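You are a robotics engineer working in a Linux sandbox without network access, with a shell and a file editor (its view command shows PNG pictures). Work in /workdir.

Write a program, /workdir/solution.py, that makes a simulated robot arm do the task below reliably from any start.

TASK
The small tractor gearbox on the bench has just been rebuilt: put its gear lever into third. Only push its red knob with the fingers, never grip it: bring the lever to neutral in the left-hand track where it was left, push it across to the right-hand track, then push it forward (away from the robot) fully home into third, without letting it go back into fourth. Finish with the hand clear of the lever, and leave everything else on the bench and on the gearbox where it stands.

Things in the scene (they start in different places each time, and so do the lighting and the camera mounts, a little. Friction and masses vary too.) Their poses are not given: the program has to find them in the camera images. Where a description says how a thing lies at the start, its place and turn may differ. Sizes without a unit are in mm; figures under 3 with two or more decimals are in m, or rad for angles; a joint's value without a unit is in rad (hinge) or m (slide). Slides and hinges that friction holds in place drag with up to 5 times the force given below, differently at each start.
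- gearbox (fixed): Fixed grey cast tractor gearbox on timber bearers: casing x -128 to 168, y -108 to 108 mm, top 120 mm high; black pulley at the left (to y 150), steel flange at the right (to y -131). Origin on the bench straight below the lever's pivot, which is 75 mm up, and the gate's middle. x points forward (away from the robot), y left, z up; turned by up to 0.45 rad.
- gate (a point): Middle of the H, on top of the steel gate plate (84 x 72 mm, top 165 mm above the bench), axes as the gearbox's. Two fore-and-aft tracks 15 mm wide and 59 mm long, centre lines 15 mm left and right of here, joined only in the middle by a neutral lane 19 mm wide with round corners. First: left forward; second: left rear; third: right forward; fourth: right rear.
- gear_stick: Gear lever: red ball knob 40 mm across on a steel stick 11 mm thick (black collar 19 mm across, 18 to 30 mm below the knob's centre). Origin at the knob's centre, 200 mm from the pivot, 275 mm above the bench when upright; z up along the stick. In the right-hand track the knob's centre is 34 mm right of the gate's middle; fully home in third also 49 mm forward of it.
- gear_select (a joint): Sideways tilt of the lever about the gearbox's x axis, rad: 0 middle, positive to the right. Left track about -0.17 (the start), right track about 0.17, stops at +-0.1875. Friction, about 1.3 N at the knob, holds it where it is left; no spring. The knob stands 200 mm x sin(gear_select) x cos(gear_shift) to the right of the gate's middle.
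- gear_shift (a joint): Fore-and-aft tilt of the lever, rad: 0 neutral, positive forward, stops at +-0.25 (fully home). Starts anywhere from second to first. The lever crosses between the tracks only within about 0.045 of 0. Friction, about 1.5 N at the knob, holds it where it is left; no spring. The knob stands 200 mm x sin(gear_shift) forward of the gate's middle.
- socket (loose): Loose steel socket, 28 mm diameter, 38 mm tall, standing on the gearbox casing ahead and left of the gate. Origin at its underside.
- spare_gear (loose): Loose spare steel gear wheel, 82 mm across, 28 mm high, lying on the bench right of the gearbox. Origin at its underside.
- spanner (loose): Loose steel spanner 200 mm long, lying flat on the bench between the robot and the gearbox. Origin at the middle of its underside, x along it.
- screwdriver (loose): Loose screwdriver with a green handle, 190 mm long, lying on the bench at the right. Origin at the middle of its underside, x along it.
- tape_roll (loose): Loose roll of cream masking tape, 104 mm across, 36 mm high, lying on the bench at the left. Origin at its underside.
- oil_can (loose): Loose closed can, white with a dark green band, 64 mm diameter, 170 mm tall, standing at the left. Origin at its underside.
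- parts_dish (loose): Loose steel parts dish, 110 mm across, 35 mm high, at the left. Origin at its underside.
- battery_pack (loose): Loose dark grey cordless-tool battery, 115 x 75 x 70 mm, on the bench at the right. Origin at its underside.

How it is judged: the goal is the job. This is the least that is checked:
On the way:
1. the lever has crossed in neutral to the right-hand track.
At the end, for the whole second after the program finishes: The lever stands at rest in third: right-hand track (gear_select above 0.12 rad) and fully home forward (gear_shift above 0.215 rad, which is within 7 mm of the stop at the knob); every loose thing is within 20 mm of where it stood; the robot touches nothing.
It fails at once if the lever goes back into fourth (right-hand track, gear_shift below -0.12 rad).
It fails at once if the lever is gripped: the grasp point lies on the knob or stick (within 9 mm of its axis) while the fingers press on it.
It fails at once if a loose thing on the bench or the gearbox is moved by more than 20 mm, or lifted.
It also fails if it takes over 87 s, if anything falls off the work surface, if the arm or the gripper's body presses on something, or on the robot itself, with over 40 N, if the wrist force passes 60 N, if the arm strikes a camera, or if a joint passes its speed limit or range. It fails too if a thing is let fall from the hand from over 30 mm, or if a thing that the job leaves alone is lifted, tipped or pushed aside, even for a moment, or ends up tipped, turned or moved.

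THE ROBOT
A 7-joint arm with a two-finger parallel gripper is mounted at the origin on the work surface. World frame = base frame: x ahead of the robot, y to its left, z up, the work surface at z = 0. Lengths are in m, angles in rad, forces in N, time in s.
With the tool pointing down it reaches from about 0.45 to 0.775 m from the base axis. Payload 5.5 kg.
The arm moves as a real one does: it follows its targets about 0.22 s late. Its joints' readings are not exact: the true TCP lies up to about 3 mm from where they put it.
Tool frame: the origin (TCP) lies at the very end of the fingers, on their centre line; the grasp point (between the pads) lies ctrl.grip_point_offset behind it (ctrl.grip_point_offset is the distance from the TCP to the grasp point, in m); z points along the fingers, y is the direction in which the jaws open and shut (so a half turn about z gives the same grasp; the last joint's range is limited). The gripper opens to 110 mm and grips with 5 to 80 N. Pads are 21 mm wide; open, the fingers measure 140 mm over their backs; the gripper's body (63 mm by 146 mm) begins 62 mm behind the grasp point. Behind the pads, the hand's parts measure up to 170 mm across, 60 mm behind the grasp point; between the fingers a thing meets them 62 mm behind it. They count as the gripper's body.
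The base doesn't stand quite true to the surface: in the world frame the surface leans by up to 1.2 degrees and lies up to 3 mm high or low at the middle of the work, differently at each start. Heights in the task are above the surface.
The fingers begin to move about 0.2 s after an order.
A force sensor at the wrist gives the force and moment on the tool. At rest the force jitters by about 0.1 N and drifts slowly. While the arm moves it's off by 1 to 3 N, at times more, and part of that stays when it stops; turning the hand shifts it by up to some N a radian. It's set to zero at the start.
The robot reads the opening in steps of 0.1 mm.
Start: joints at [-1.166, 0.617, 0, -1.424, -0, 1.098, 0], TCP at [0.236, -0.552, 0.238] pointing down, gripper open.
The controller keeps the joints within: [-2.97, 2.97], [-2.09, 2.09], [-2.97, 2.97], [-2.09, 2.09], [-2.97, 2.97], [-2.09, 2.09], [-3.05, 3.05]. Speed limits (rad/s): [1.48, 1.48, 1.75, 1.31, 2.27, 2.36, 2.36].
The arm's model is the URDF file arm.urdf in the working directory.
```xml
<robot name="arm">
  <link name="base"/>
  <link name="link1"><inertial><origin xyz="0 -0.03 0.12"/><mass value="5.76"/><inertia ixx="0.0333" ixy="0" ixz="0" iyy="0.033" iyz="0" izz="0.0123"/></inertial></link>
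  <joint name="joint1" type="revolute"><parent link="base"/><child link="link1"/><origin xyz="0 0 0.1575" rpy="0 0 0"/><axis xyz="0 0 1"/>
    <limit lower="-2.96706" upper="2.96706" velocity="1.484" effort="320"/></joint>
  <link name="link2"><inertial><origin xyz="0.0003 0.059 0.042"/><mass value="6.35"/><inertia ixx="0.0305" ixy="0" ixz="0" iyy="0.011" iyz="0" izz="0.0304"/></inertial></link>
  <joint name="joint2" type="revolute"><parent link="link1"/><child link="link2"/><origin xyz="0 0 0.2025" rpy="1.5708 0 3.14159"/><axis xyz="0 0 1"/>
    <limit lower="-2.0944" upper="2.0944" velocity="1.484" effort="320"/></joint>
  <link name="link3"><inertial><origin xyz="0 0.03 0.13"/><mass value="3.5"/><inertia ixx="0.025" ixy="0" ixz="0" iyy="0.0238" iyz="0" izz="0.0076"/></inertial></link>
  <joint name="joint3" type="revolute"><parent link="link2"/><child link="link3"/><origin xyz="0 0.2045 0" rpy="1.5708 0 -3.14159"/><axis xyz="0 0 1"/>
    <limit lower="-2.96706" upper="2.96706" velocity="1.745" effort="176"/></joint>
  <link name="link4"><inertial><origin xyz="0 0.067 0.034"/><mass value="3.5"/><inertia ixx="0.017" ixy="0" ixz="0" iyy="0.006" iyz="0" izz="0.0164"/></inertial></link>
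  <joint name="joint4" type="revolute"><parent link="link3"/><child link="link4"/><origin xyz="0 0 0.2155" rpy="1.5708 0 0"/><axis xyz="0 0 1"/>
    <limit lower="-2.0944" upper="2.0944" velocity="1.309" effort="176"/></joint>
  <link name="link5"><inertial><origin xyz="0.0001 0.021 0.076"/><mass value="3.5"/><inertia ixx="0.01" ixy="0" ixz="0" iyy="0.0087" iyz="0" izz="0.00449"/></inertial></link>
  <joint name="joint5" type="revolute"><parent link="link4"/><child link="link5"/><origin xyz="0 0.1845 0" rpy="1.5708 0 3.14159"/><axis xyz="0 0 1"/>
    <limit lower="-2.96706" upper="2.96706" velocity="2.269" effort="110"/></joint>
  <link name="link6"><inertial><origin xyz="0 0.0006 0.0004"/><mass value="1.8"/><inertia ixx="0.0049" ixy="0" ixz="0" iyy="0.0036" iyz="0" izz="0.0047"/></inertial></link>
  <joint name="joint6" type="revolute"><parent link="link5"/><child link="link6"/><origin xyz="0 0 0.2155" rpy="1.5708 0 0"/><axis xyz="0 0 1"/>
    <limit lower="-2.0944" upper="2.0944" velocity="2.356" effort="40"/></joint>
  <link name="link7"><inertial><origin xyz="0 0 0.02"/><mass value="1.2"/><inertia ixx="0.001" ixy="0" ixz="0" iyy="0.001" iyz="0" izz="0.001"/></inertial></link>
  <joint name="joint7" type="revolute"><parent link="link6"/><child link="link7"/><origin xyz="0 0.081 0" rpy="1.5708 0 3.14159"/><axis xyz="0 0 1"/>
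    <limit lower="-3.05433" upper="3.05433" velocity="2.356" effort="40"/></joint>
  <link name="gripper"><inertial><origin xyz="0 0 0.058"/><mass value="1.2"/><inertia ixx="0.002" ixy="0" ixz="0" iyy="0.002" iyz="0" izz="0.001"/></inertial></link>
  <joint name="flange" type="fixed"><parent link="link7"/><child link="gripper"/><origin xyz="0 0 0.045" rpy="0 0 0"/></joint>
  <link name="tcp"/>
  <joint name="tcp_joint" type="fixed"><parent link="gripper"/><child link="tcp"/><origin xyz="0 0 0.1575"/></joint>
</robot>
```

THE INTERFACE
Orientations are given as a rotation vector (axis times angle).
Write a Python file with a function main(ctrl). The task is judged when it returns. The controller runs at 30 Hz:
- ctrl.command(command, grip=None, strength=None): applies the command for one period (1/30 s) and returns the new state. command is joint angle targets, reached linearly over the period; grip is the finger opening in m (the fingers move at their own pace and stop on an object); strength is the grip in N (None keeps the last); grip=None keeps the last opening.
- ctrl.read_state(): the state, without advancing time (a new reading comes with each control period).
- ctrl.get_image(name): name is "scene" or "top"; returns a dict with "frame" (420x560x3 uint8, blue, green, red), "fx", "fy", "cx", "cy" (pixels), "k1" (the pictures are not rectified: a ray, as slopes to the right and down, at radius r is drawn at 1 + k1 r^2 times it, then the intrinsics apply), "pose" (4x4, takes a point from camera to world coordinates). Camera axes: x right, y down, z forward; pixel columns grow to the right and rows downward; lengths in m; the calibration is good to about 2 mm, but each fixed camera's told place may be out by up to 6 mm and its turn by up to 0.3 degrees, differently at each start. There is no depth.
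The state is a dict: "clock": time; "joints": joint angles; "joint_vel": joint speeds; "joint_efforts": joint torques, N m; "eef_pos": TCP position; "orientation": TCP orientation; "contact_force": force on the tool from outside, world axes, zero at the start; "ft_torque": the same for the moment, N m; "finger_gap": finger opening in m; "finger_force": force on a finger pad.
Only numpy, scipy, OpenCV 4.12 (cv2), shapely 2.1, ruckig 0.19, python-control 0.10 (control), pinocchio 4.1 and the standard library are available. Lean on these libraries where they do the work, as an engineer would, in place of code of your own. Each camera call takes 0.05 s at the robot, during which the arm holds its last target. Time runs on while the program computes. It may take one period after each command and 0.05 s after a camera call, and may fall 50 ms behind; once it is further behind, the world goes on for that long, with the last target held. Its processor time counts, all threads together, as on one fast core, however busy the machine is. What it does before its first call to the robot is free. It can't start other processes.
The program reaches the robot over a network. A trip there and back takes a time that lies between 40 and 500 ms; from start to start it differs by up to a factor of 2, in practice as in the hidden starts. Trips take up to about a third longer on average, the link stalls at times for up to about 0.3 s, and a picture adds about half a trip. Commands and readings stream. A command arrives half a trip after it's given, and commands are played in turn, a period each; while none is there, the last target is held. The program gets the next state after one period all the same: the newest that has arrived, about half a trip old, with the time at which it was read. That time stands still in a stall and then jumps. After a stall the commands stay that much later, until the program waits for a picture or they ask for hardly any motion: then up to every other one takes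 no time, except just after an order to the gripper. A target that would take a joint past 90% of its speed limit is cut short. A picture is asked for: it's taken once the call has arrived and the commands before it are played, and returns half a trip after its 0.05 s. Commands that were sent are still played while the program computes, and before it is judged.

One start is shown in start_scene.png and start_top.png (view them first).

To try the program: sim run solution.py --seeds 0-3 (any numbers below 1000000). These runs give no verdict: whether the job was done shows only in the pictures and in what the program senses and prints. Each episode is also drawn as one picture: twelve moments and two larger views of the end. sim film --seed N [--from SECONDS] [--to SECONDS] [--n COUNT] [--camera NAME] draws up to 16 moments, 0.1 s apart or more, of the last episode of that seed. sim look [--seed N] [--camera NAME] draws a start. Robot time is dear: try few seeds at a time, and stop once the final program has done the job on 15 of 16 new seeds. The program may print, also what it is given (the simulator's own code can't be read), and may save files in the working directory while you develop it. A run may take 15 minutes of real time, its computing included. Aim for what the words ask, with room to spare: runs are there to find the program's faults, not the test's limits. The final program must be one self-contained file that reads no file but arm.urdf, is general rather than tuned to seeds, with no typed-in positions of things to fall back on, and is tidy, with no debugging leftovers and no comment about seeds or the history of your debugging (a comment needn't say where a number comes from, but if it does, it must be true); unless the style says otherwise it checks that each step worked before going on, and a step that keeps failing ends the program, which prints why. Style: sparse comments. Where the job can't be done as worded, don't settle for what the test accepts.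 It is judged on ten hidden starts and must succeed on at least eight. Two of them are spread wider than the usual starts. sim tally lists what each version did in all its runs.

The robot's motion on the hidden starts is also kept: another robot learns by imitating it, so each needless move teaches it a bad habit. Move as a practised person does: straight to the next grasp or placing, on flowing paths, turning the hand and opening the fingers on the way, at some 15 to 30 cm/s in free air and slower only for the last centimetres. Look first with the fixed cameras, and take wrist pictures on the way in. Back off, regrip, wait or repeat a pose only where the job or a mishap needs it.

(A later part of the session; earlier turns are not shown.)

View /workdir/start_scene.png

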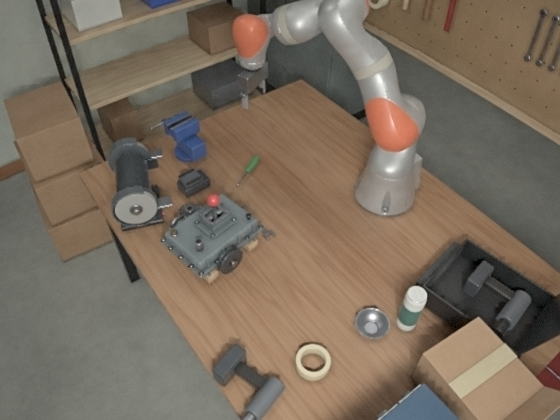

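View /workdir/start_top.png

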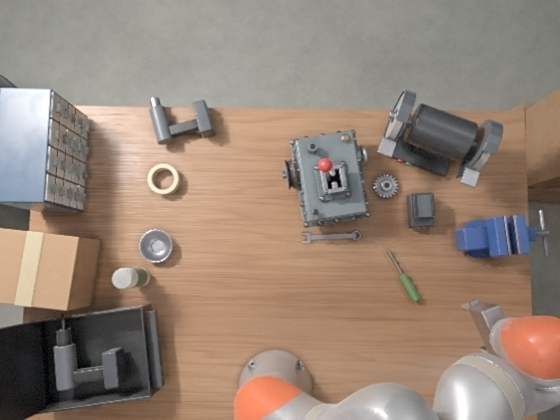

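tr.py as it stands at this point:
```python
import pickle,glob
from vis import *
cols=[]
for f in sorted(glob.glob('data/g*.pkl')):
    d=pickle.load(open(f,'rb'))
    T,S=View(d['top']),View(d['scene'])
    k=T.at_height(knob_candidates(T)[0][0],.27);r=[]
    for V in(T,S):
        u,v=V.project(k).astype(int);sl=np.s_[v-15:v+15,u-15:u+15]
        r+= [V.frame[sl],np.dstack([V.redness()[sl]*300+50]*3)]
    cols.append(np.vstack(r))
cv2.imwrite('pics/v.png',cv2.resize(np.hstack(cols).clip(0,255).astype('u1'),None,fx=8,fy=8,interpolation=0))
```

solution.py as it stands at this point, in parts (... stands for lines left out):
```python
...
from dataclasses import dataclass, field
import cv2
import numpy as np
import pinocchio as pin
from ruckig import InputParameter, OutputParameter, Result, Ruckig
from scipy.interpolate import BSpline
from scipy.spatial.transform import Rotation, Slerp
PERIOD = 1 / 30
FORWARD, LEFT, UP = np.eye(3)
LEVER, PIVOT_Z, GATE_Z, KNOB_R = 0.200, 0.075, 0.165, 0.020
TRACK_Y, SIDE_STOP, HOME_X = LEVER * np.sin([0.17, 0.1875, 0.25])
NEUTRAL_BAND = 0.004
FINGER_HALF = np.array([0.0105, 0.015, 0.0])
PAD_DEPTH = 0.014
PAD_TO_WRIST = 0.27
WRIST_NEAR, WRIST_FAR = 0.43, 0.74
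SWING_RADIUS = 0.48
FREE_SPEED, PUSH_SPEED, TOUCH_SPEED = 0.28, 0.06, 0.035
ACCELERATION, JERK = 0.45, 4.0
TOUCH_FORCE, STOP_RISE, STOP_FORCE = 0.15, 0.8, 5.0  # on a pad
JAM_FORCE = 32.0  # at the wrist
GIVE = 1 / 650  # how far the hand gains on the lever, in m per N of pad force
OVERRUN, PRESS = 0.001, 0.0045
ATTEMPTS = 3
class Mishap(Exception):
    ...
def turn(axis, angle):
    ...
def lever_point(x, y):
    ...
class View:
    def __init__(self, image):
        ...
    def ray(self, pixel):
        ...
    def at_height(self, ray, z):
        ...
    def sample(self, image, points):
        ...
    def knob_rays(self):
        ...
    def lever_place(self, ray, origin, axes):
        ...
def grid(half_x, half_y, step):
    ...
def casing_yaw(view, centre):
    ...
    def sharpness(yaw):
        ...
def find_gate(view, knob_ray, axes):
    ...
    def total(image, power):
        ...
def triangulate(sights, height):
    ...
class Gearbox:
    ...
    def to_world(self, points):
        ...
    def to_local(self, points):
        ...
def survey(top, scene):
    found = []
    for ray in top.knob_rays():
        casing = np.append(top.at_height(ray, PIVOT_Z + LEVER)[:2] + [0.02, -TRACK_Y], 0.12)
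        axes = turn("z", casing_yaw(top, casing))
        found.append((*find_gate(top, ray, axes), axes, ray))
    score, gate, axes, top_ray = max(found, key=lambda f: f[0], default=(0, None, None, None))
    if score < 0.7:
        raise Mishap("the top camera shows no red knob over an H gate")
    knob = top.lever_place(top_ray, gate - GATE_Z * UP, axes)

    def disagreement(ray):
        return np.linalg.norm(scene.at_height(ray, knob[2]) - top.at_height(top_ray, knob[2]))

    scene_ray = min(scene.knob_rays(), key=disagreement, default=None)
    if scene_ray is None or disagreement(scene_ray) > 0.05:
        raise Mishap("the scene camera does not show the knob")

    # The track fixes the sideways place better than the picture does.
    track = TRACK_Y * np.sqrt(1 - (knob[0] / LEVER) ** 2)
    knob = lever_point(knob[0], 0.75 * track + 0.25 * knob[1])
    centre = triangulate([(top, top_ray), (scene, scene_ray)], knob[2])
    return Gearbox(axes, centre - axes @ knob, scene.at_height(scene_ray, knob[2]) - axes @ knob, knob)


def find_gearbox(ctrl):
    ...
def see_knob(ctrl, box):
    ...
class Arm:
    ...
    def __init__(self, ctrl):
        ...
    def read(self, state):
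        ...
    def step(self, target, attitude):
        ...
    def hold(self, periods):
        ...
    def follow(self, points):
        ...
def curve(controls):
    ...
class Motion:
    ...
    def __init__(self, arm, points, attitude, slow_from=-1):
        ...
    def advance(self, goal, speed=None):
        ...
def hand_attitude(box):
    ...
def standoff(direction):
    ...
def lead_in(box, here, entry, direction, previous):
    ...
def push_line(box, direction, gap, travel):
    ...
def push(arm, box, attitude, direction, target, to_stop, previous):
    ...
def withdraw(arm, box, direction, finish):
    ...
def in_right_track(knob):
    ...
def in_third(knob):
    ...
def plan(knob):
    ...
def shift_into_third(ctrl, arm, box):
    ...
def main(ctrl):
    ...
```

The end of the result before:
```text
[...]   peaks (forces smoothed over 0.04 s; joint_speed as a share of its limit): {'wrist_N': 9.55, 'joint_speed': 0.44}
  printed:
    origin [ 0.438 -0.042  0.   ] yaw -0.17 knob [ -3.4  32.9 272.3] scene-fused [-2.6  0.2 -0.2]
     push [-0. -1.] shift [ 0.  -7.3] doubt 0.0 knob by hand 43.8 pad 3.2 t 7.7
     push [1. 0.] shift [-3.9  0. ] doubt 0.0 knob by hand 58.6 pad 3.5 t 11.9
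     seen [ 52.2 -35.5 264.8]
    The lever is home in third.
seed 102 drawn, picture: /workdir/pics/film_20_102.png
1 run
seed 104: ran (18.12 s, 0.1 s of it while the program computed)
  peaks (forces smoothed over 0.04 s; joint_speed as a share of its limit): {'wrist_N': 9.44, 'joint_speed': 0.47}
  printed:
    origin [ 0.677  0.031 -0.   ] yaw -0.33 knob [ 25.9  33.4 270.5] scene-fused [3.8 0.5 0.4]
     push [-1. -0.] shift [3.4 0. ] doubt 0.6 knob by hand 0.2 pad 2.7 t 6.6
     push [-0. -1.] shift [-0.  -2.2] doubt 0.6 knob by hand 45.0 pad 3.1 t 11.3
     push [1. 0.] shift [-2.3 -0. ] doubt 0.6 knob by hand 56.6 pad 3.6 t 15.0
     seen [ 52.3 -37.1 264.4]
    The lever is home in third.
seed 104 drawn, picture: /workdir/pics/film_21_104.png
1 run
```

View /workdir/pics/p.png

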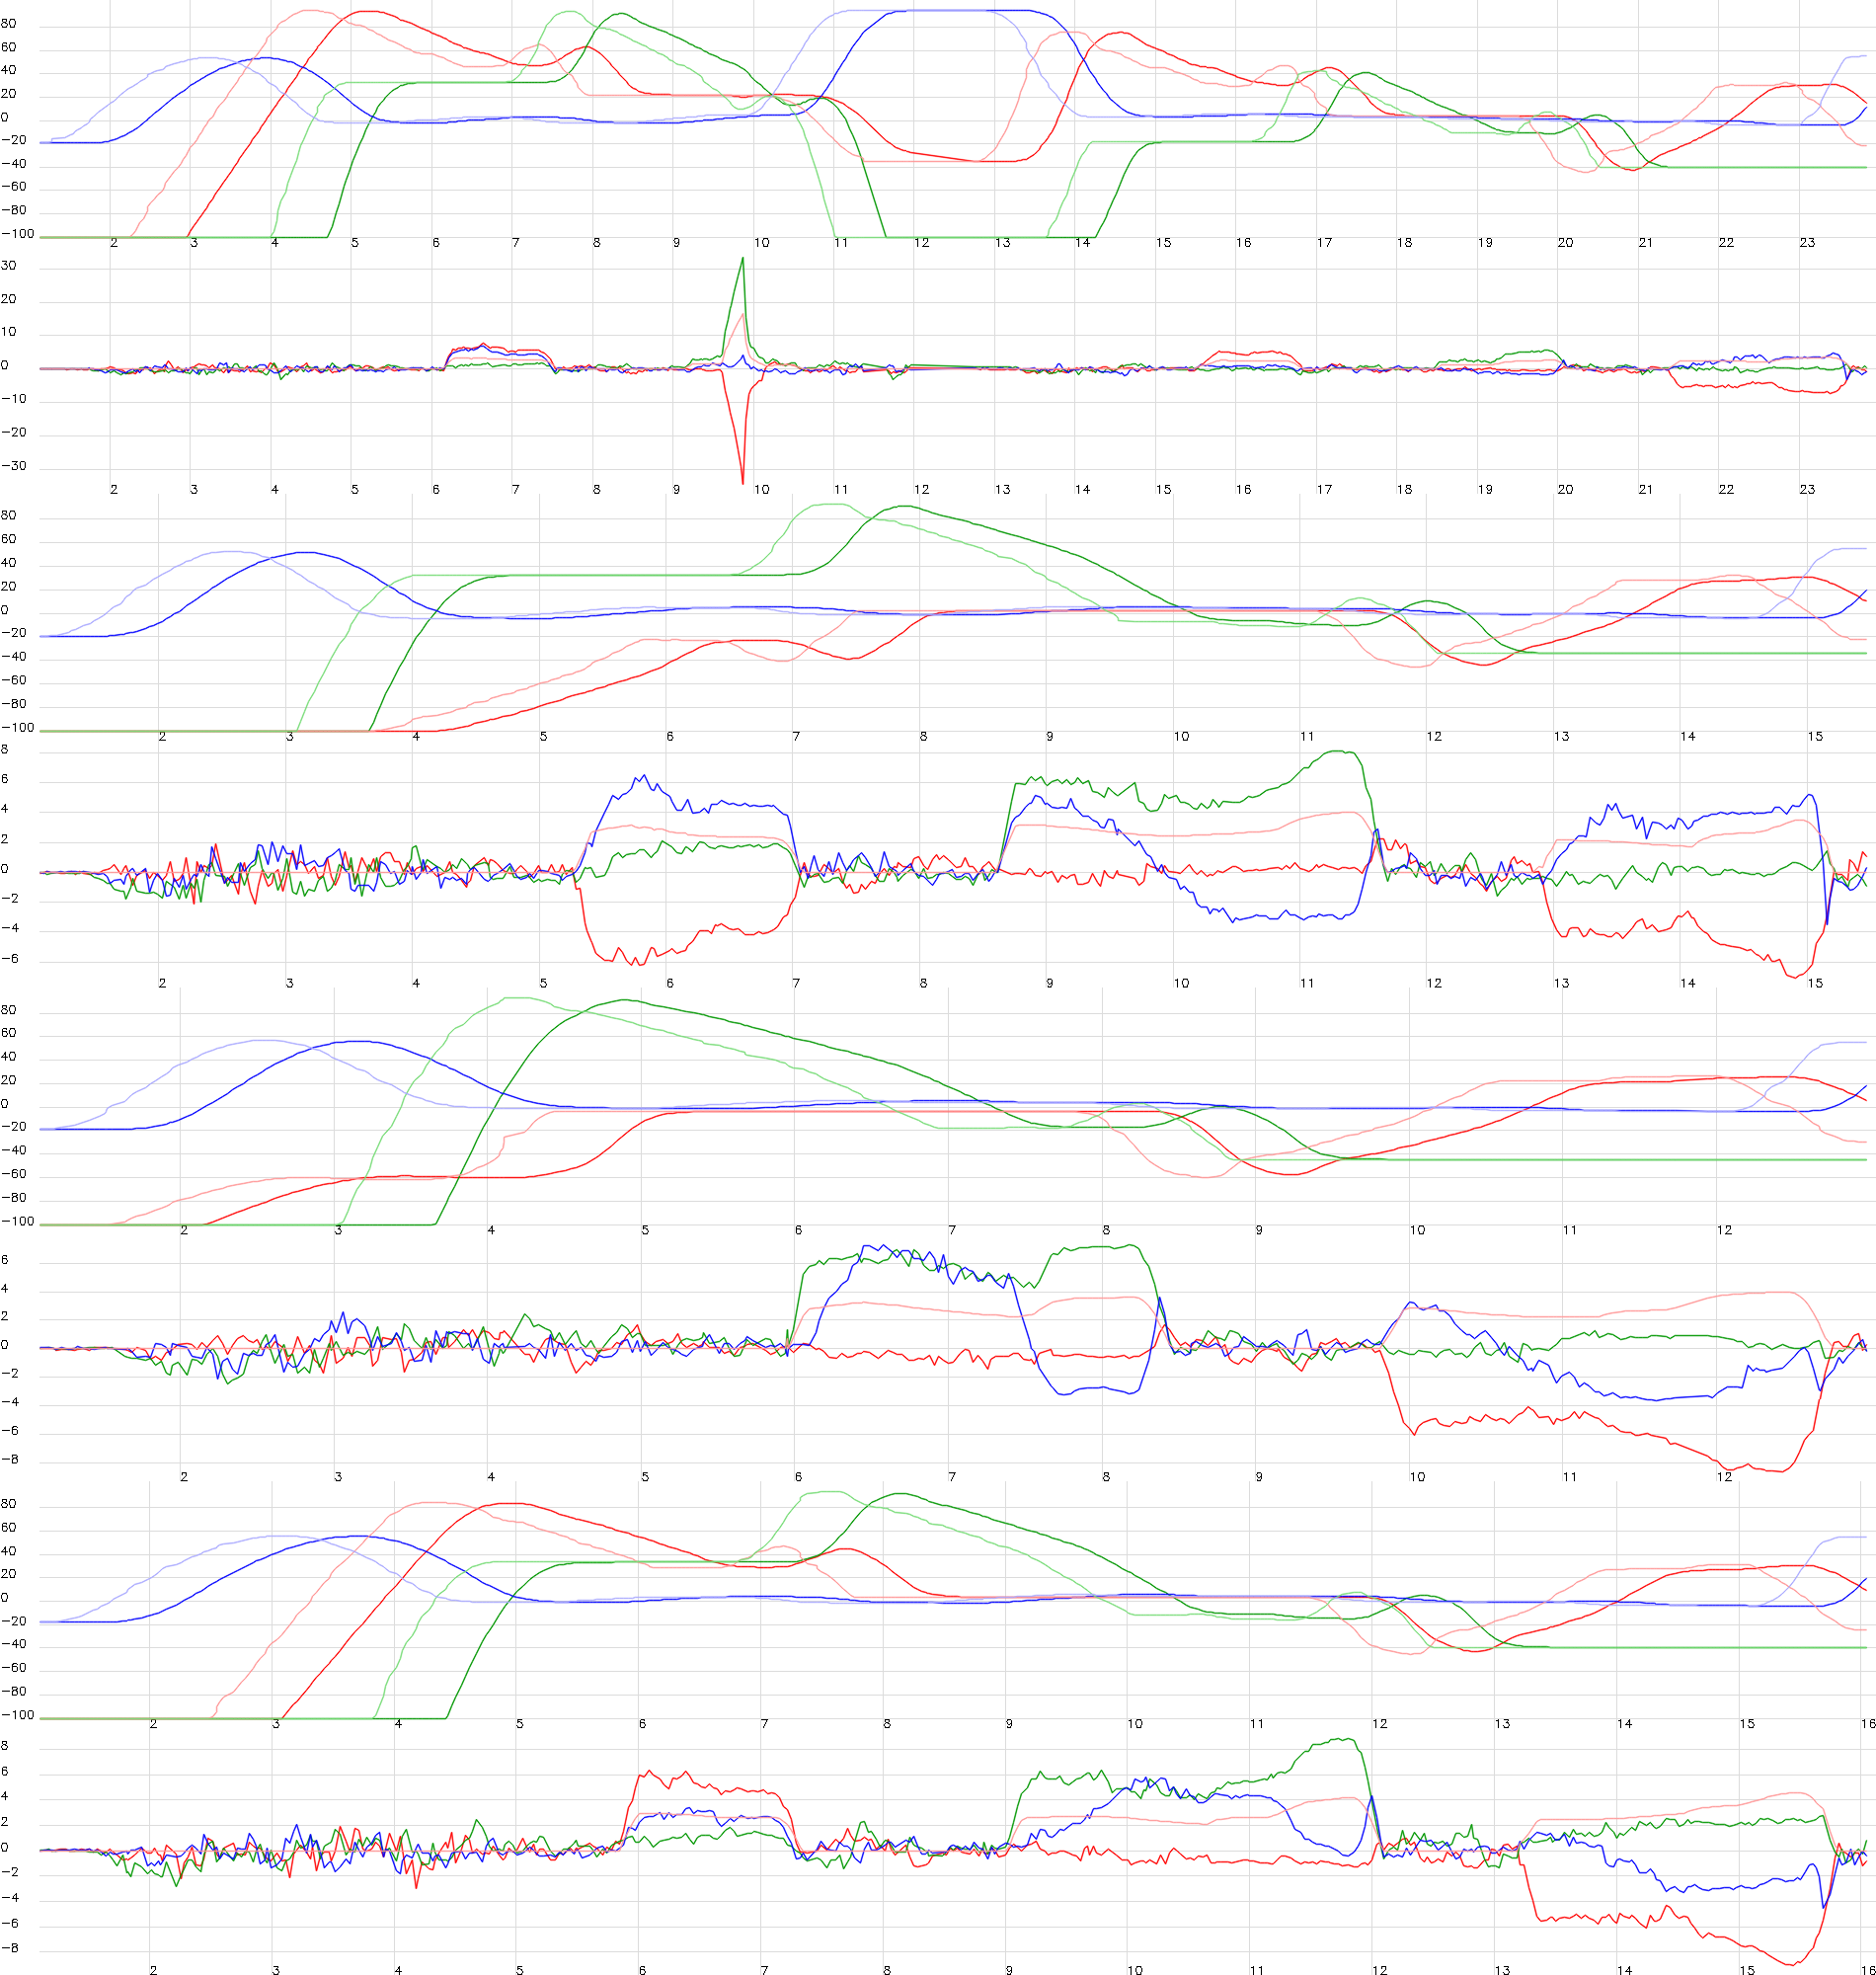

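```bash
cd /workdir; sed -i 's/# The track fixes the sideways place better than the picture does./# The lever starts in the left-hand track, which steadies the sideways estimate./' solution.py; sed -n '1,36p;255,420p' solution.py; sim run solution.py --seeds 5000-5007
```

```text
"""Push a gear lever from the left-hand track into third with the closed fingers.

The cameras give the gearbox's pose and the lever's place in the gate. They are too coarse
to aim the pushes by, so each push is measured from the point where the knob is first felt.
"""
from dataclasses import dataclass, field

import cv2
import numpy as np
import pinocchio as pin
from ruckig import InputParameter, OutputParameter, Result, Ruckig
from scipy.interpolate import BSpline
from scipy.spatial.transform import Rotation, Slerp

PERIOD = 1 / 30
FORWARD, LEFT, UP = np.eye(3)

LEVER, PIVOT_Z, GATE_Z, KNOB_R = 0.200, 0.075, 0.165, 0.020
TRACK_Y, SIDE_STOP, HOME_X = LEVER * np.sin([0.17, 0.1875, 0.25])
NEUTRAL_BAND = 0.004

FINGER_HALF = np.array([0.0105, 0.015, 0.0])
PAD_DEPTH = 0.014
PAD_TO_WRIST = 0.27
WRIST_NEAR, WRIST_FAR = 0.43, 0.74
SWING_RADIUS = 0.48

FREE_SPEED, PUSH_SPEED, TOUCH_SPEED = 0.28, 0.06, 0.035
ACCELERATION, JERK = 0.45, 4.0
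TOUCH_FORCE, STOP_RISE, STOP_FORCE = 0.15, 0.8, 5.0  # on a pad
JAM_FORCE = 32.0  # at the wrist
GIVE = 1 / 650  # how far the hand gains on the lever, in m per N of pad force
OVERRUN, PRESS = 0.001, 0.0045
ATTEMPTS = 3


        motion = Motion(self, points, self.attitude)
        while not motion.advance(motion.length[-1]):
            pass


def curve(controls):
    degree = min(3, len(controls) - 1)
    knots = np.r_[np.zeros(degree), np.linspace(0, 1, len(controls) - degree + 1), np.ones(degree)]
    return BSpline(knots, np.array(controls), degree)(np.linspace(0, 1, 400))


class Motion:
    """Travel along a path, slowing for its bends and ahead of its slow part, which starts at slow_from."""

    def __init__(self, arm, points, attitude, slow_from=-1):
        self.arm, self.points = arm, points
        steps = np.linalg.norm(np.diff(points, axis=0), axis=1)
        self.length = np.r_[0, np.cumsum(steps)]
        tangent = np.gradient(points, self.length, axis=0)
        bend = np.linalg.norm(np.gradient(tangent, self.length, axis=0), axis=1)
        self.speed = np.clip(np.sqrt(ACCELERATION / (bend + 1e-6)), TOUCH_SPEED, FREE_SPEED)
        self.speed[slow_from:] = TOUCH_SPEED
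        for i in reversed(range(len(steps))):
            self.speed[i] = min(self.speed[i], np.sqrt(self.speed[i + 1] ** 2 + 1.4 * ACCELERATION * steps[i]))
        self.turning = Slerp([0, 1], Rotation.from_matrix([arm.attitude, attitude]))
        self.turn_length = 0.85 * self.length[slow_from]
        self.generator, self.input, self.output = Ruckig(1, PERIOD), InputParameter(1), OutputParameter(1)
        self.input.max_acceleration, self.input.max_jerk = [ACCELERATION], [JERK]
        self.done = 0.0

    def advance(self, goal, speed=None):
        """One period towards the path length `goal`; true once there."""
        ahead = self.done + 2 * PERIOD * self.input.current_velocity[0]
        self.input.max_velocity = [speed or np.interp([self.done, ahead], self.length, self.speed).min()]
        self.input.target_position = [goal]
        result = self.generator.update(self.input, self.output)
        self.output.pass_to_input(self.input)
        self.done = self.output.new_position[0]
        point = np.array([np.interp(self.done, self.length, c) for c in self.points.T])
        share = np.clip(self.done / self.turn_length, 0, 1)
        self.arm.step(point, self.turning(share**2 * (3 - 2 * share)).as_matrix())
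        return result == Result.Finished


# The job

def hand_attitude(box):
    """Fingers down and square to the gate, leaning only as far as the arm's reach asks."""
    x = box.knob[0]
    ends = np.array([[end, y, 0] for end in (max(x + 0.06, 0.03), min(x, 0) - 0.06) for y in (0.04, -0.06)])
    radii = np.linalg.norm(box.to_world(ends)[:, :2], axis=1)
    excess = max(radii.max() - WRIST_FAR, 0) - max(WRIST_NEAR - radii.min(), 0)
    return box.axes @ turn("y", np.pi - np.clip(excess / PAD_TO_WRIST, -0.3, 0.3))


def standoff(direction):
    """The distance from the pad point to the knob's centre when they touch."""
    return KNOB_R + np.abs(direction) @ FINGER_HALF


def lead_in(box, here, entry, direction, previous):
    """A curve round the knob to the start of a push, from the previous push or from the right."""
    controls = [here]
    if previous is None:
        beside = FORWARD if direction[1] else direction
        passing = box.knob - beside * (standoff(beside) + 0.028)
        descent = passing - 0.10 * LEFT + 0.035 * UP
        climb = box.to_world(0.5 * (here + descent))[:2]
        climb *= max(1, SWING_RADIUS / np.linalg.norm(climb))
        controls += [box.to_local(np.append(climb, box.knob[2] + 0.08)), descent]
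        if direction[1]:
            controls += [passing, entry - 0.014 * direction - beside * (standoff(beside) + 0.026)]
        else:
            controls += [passing - 0.035 * LEFT]
    else:
        wide = -previous * (standoff(previous) + 0.014)
        controls += [here - 0.011 * previous, entry - 0.012 * direction + wide]
        controls.insert(2, 0.65 * np.append((box.knob + wide)[:2], here[2]) + 0.35 * controls[2])
    return curve(controls + [entry - 0.012 * direction, entry])


def push_line(box, direction, gap, travel):
    """Points along a push, rising and falling with the knob's surface so that the fingers hardly rub."""
    along = np.arange(0, gap + travel + 0.04, 0.001)
    moved = np.clip(along - gap, 0, travel + 0.01)
    points = box.knob + np.outer(along - gap - standoff(direction), direction)
    points[:, 2] = [lever_point(*(box.knob + m * direction)[:2])[2] for m in moved]
    points[:, 2] += (moved - travel / 2) * KNOB_R / LEVER
    return along, points


def push(arm, box, attitude, direction, target, to_stop, previous):
    """Push the knob along a gearbox axis until it stands at `target`, or is felt to meet the stop there."""
    axis = int(np.abs(direction).argmax())
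    gap = 0.008 if axis in box.felt else 0.016
    travel = target - box.knob @ direction
    along, line = push_line(box, direction, gap, travel)
    lead = lead_in(box, box.to_local(arm.target), line[0], direction, previous)
    entry = len(lead) - 1
    motion = Motion(arm, box.to_world(np.vstack([lead[:-1], line])), attitude, entry)

    untouched, touch = 0.0, None
    moved = drag = doubt = 0.0
    free_periods = 0
    for _ in range(int(15 / PERIOD)):
        offset = box.to_local(arm.position) - line[0]
        reached = offset @ direction
        lined_up = motion.done > motion.length[entry] - 0.02 and abs(offset[1 - axis]) < 0.015
        touching = arm.pad_force > TOUCH_FORCE
        free_periods += not touching

        if arm.wrist_force > JAM_FORCE:
            raise Mishap("the lever jammed")
        if touch is not None:
            if free_periods > 10:
                raise Mishap("the fingers slipped off the knob")
        elif lined_up and touching:
            # A stall of the link leaves a stretch without readings.
            touch, doubt = (untouched + reached) / 2, abs(reached - untouched) / 2
            free_periods = 0
        elif lined_up:
            untouched = reached
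            if reached > gap + 0.02:
                raise Mishap("the fingers missed the knob")
        elif touching and free_periods > 8:
            raise Mishap("the fingers brushed something on the way")

        if touch is None:
            # Readings come late: aim only as far as the push would go had the knob been met just now.
            goal = max(untouched, gap / 5) + travel + 0.003
        else:
            moved = reached - touch - GIVE * arm.pad_force
            if moved < max(travel - 0.006, 0.002):
                drag = arm.pad_force
            goal = touch + travel + GIVE * drag + (PRESS if to_stop else OVERRUN)
            if to_stop:
                near_stop = moved > travel - 0.004 - doubt - box.doubt
                if near_stop and arm.pad_force > min(drag + STOP_RISE, STOP_FORCE):
                    break
                if moved > travel + 0.015:
                    raise Mishap("the lever's stop was not felt")
                goal = max(goal - doubt - box.doubt, reached + PRESS)
        speed = None if touch is None else PUSH_SPEED
        arrived = motion.advance(np.interp(goal, along, motion.length[entry:]), speed)
        if arrived and not to_stop and moved > 0.001:
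            break
    else:
        raise Mishap("a push did not finish")

    box.origin = box.origin + box.axes @ direction * (touch - gap)
    box.knob = lever_point(*(box.knob + travel * direction)[:2])
    box.felt.add(axis)
    if not to_stop:
        box.doubt = doubt


def withdraw(arm, box, direction, finish):
    """Back off against the push, rise over the knob's height and go to `finish`."""
    here = box.to_local(arm.target)
    back = here - 0.025 * direction
    arm.follow(box.to_world(curve([here, back, np.append(back[:2], finish[2]), finish])))


def in_right_track(knob):
    return knob[1] < -TRACK_Y or (knob[1] < -TRACK_Y / 2 and abs(knob[0]) > HOME_X / 2)

seed 5000: ran (14.63 s, 0.07 s of it while the program computed)
  peaks (forces smoothed over 0.04 s; joint_speed as a share of its limit): {'wrist_N': 9.82, 'joint_speed': 0.43}
  printed:
    The lever is home in third.
seed 5001: ran (17.31 s, 0.09 s of it while the program computed)
  peaks (forces smoothed over 0.04 s; joint_speed as a share of its limit): {'wrist_N': 11.05, 'joint_speed': 0.39}
  printed:
    The lever is home in third.
seed 5002: ran (18.26 s, 0.07 s of it while the program computed)
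  peaks (forces smoothed over 0.04 s; joint_speed as a share of its limit): {'wrist_N': 9.66, 'joint_speed': 0.44}
  printed:
    The lever is home in third.
seed 5003: ran (17.96 s, 0.07 s of it while the program computed)
  peaks (forces smoothed over 0.04 s; joint_speed as a share of its limit): {'wrist_N': 8.4, 'joint_speed': 0.32}
  printed:
    The lever is home in third.
seed 5004: ran (17.52 s, 0.08 s of it while the program computed)
  peaks (forces smoothed over 0.04 s; joint_speed as a share of its limit): {'wrist_N': 10.27, 'joint_speed': 0.37}
  printed:
    The lever is home in third.
seed 5005: ran (15.11 s, 0.09 s of it while the program computed)
  peaks (forces smoothed over 0.04 s; joint_speed as a share of its limit): {'wrist_N': 9.92, 'joint_speed': 0.36}
  printed:
    The lever is home in third.
seed 5006: ran (17.74 s, 0.12 s of it while the program computed)
  peaks (forces smoothed over 0.04 s; joint_speed as a share of its limit): {'wrist_N': 9.73, 'joint_speed': 0.35}
  printed:
    The lever is home in third.
seed 5007: ran (17.37 s, 0.12 s of it while the program computed)
  peaks (forces smoothed over 0.04 s; joint_speed as a share of its limit): {'wrist_N': 9.85, 'joint_speed': 0.39}
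  printed:
    The lever is home in third.
seed 5000 drawn, picture: /workdir/pics/film_29_5000.png
seed 5001 drawn, picture: /workdir/pics/film_29_5001.png
seed 5002 drawn, picture: /workdir/pics/film_29_5002.png
seed 5003 drawn, picture: /workdir/pics/film_29_5003.png
seed 5004 drawn, picture: /workdir/pics/film_29_5004.png
seed 5005 drawn, picture: /workdir/pics/film_29_5005.png
seed 5006 drawn, picture: /workdir/pics/film_29_5006.png
seed 5007 drawn, picture: /workdir/pics/film_29_5007.png
8 run
```

```bash
cd /workdir; sed -i "s/rising and falling with the knob's surface so that the fingers hardly rub\./rising and falling with the knob's surface./" solution.py; sim run solution.py --seeds 5008-5015 | grep -v drawn; python3 -c "
import cv2,glob,numpy as np
a=[cv2.imread(glob.glob('pics/film_*_%d.png'%s)[0]) for s in range(5000,5016)]
o=[]
for i in a:
    c=i[675:,600:];b,g,r=cv2.split(c.astype('f4'));m=cv2.blur((r-g-2.5*np.maximum(g-b,0))*(r>120),(9,9));m[:,420:]=0;m[:120]=0;y,x=np.unravel_index(m.argmax(),m.shape)
    o.append(cv2.resize(cv2.getRectSubPix(c,(110,110),(float(x),float(y+15))),None,fx=4,fy=4,interpolation=2))
cv2.imwrite('pics/v.png',np.vstack([np.hstack(o[i:i+4]) for i in range(0,16,4)]))"; cp pics/film_*_5011.png pics/one.png; sim tally
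```

View /workdir/pics/v.png

View /workdir/pics/one.png

```text
seed 5008: ran (17.63 s, 0.1 s of it while the program computed)
  peaks (forces smoothed over 0.04 s; joint_speed as a share of its limit): {'wrist_N': 8.91, 'joint_speed': 0.38}
  printed:
    The lever is home in third.
seed 5009: ran (17.24 s, 0.17 s of it while the program computed)
  peaks (forces smoothed over 0.04 s; joint_speed as a share of its limit): {'wrist_N': 11.18, 'joint_speed': 0.43}
  printed:
    The lever is home in third.
seed 5010: ran (16.9 s, 0.18 s of it while the program computed)
  peaks (forces smoothed over 0.04 s; joint_speed as a share of its limit): {'wrist_N': 9.24, 'joint_speed': 0.35}
  printed:
    The lever is home in third.
seed 5011: ran (16.94 s, 0.09 s of it while the program computed)
  peaks (forces smoothed over 0.04 s; joint_speed as a share of its limit): {'wrist_N': 5.09, 'joint_speed': 0.44}
  printed:
    The lever is home in third.
seed 5012: ran (19.07 s, 0.13 s of it while the program computed)
  peaks (forces smoothed over 0.04 s; joint_speed as a share of its limit): {'wrist_N': 8.69, 'joint_speed': 0.41}
  printed:
    The lever is home in third.
seed 5013: ran (17.27 s, 0.07 s of it while the program computed)
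  peaks (forces smoothed over 0.04 s; joint_speed as a share of its limit): {'wrist_N': 15.92, 'joint_speed': 0.45}
  printed:
    The lever is home in third.
seed 5014: ran (17.92 s, 0.11 s of it while the program computed)
  peaks (forces smoothed over 0.04 s; joint_speed as a share of its limit): {'wrist_N': 7.24, 'joint_speed': 0.36}
  printed:
    The lever is home in third.
seed 5015: ran (15.79 s, 0.07 s of it while the program computed)
  peaks (forces smoothed over 0.04 s; joint_speed as a share of its limit): {'wrist_N': 5.43, 'joint_speed': 0.35}
  printed:
    The lever is home in third.
8 run
version 1, grab.py: 1 runs, on seeds 0; peak wrist force 0 N, highest fall 0 mm, largest shift of a thing to be left alone 0 mm
version 2, grab.py: 7 runs, on seeds 1-7; peak wrist force 0 N, highest fall 0 mm, largest shift of a thing to be left alone 0 mm
version 3, exp.py: 2 runs, on seeds 0,7; peak wrist force 62 N, highest fall 0 mm, largest shift of a thing to be left alone 0 mm
version 4, dev.py: 3 runs, on seeds 0-2; peak wrist force 16 N, highest fall 0 mm, largest shift of a thing to be left alone 0 mm
version 5, dev.py: 4 runs, on seeds 0-3; peak wrist force 9 N, highest fall 0 mm, largest shift of a thing to be left alone 0 mm
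version 6, inj.py: 1 runs, on seeds 7; peak wrist force 43 N, highest fall 0 mm, largest shift of a thing to be left alone 0 mm
version 7, dev.py: 3 runs, on seeds 102,104,108; peak wrist force 10 N, highest fall 0 mm, largest shift of a thing to be left alone 0 mm
version 8, solution.py: 8 runs, on seeds 5000-5007; peak wrist force 11 N, highest fall 0 mm, largest shift of a thing to be left alone 0 mm
version 9, solution.py as it stands: 8 runs, on seeds 5008-5015; peak wrist force 16 N, highest fall 0 mm, largest shift of a thing to be left alone 0 mm
```

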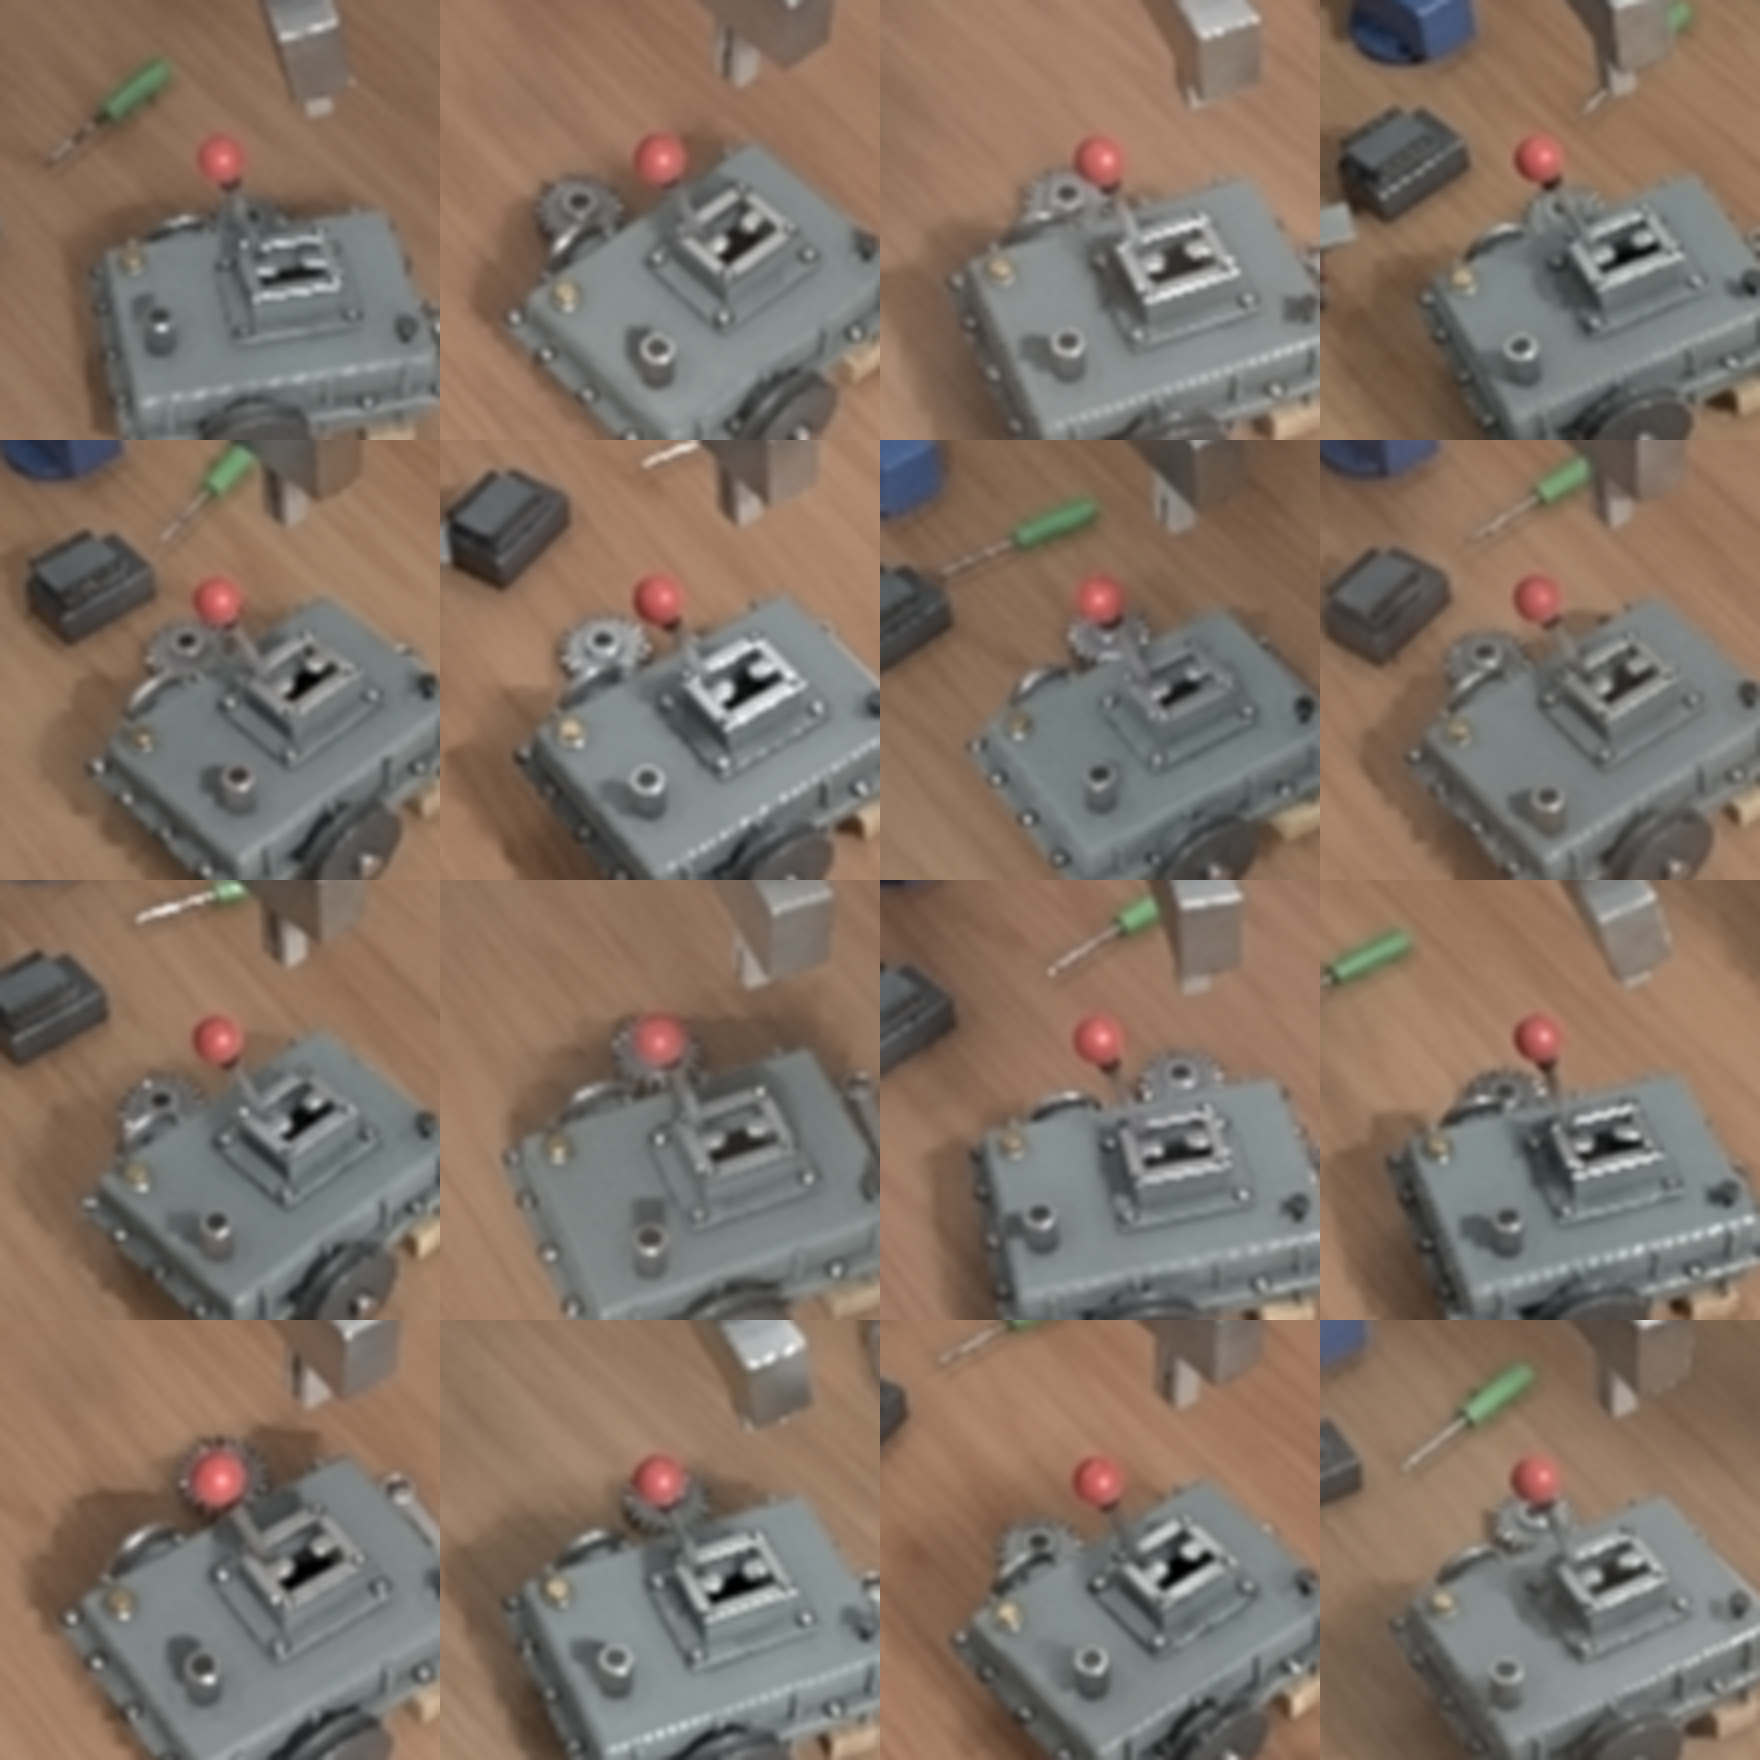

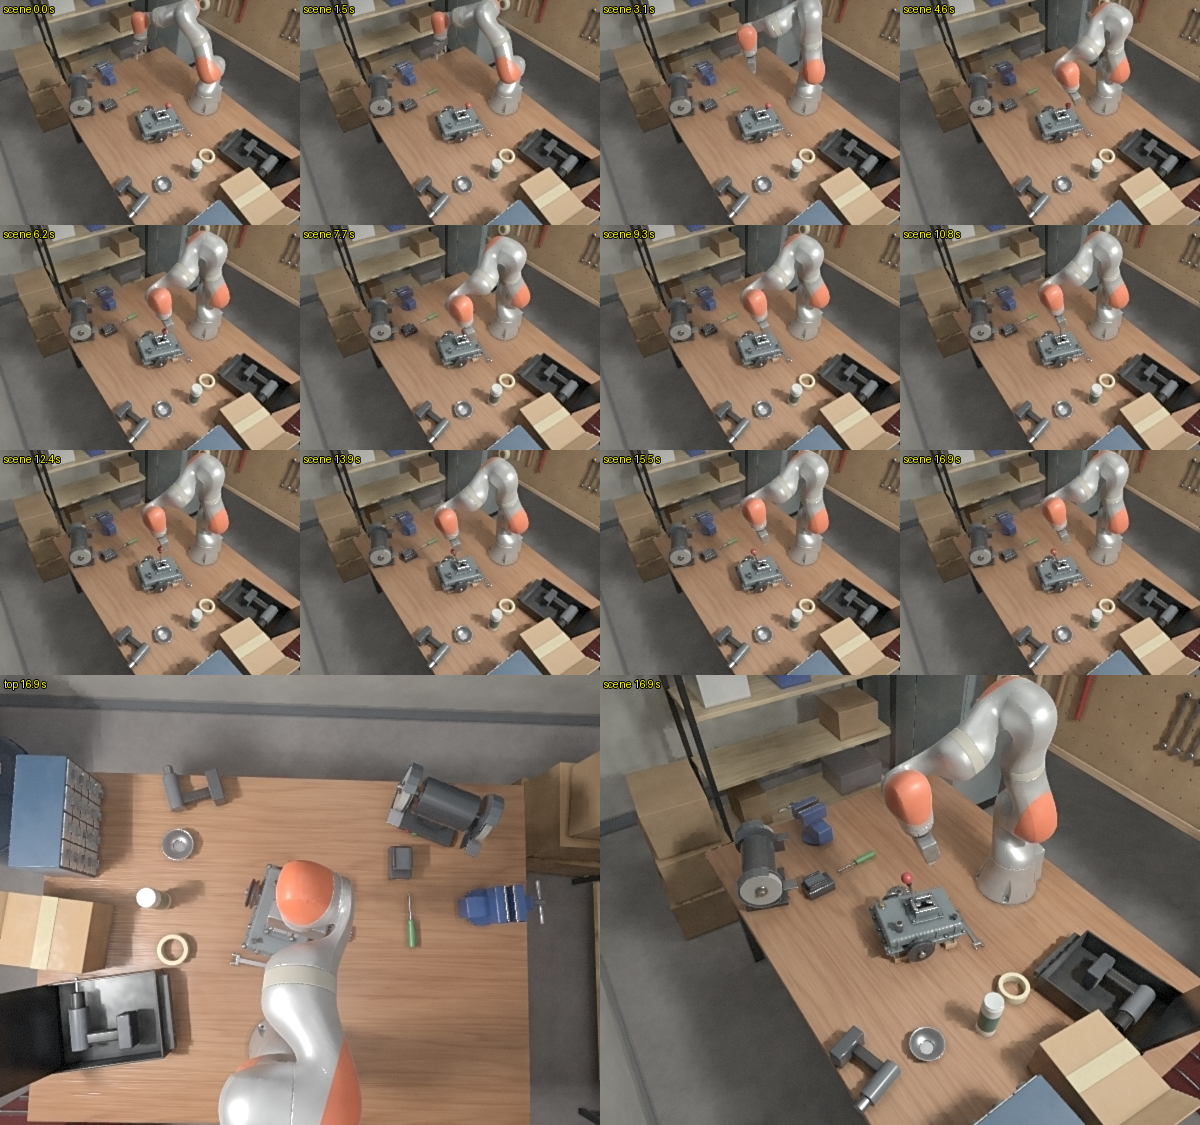

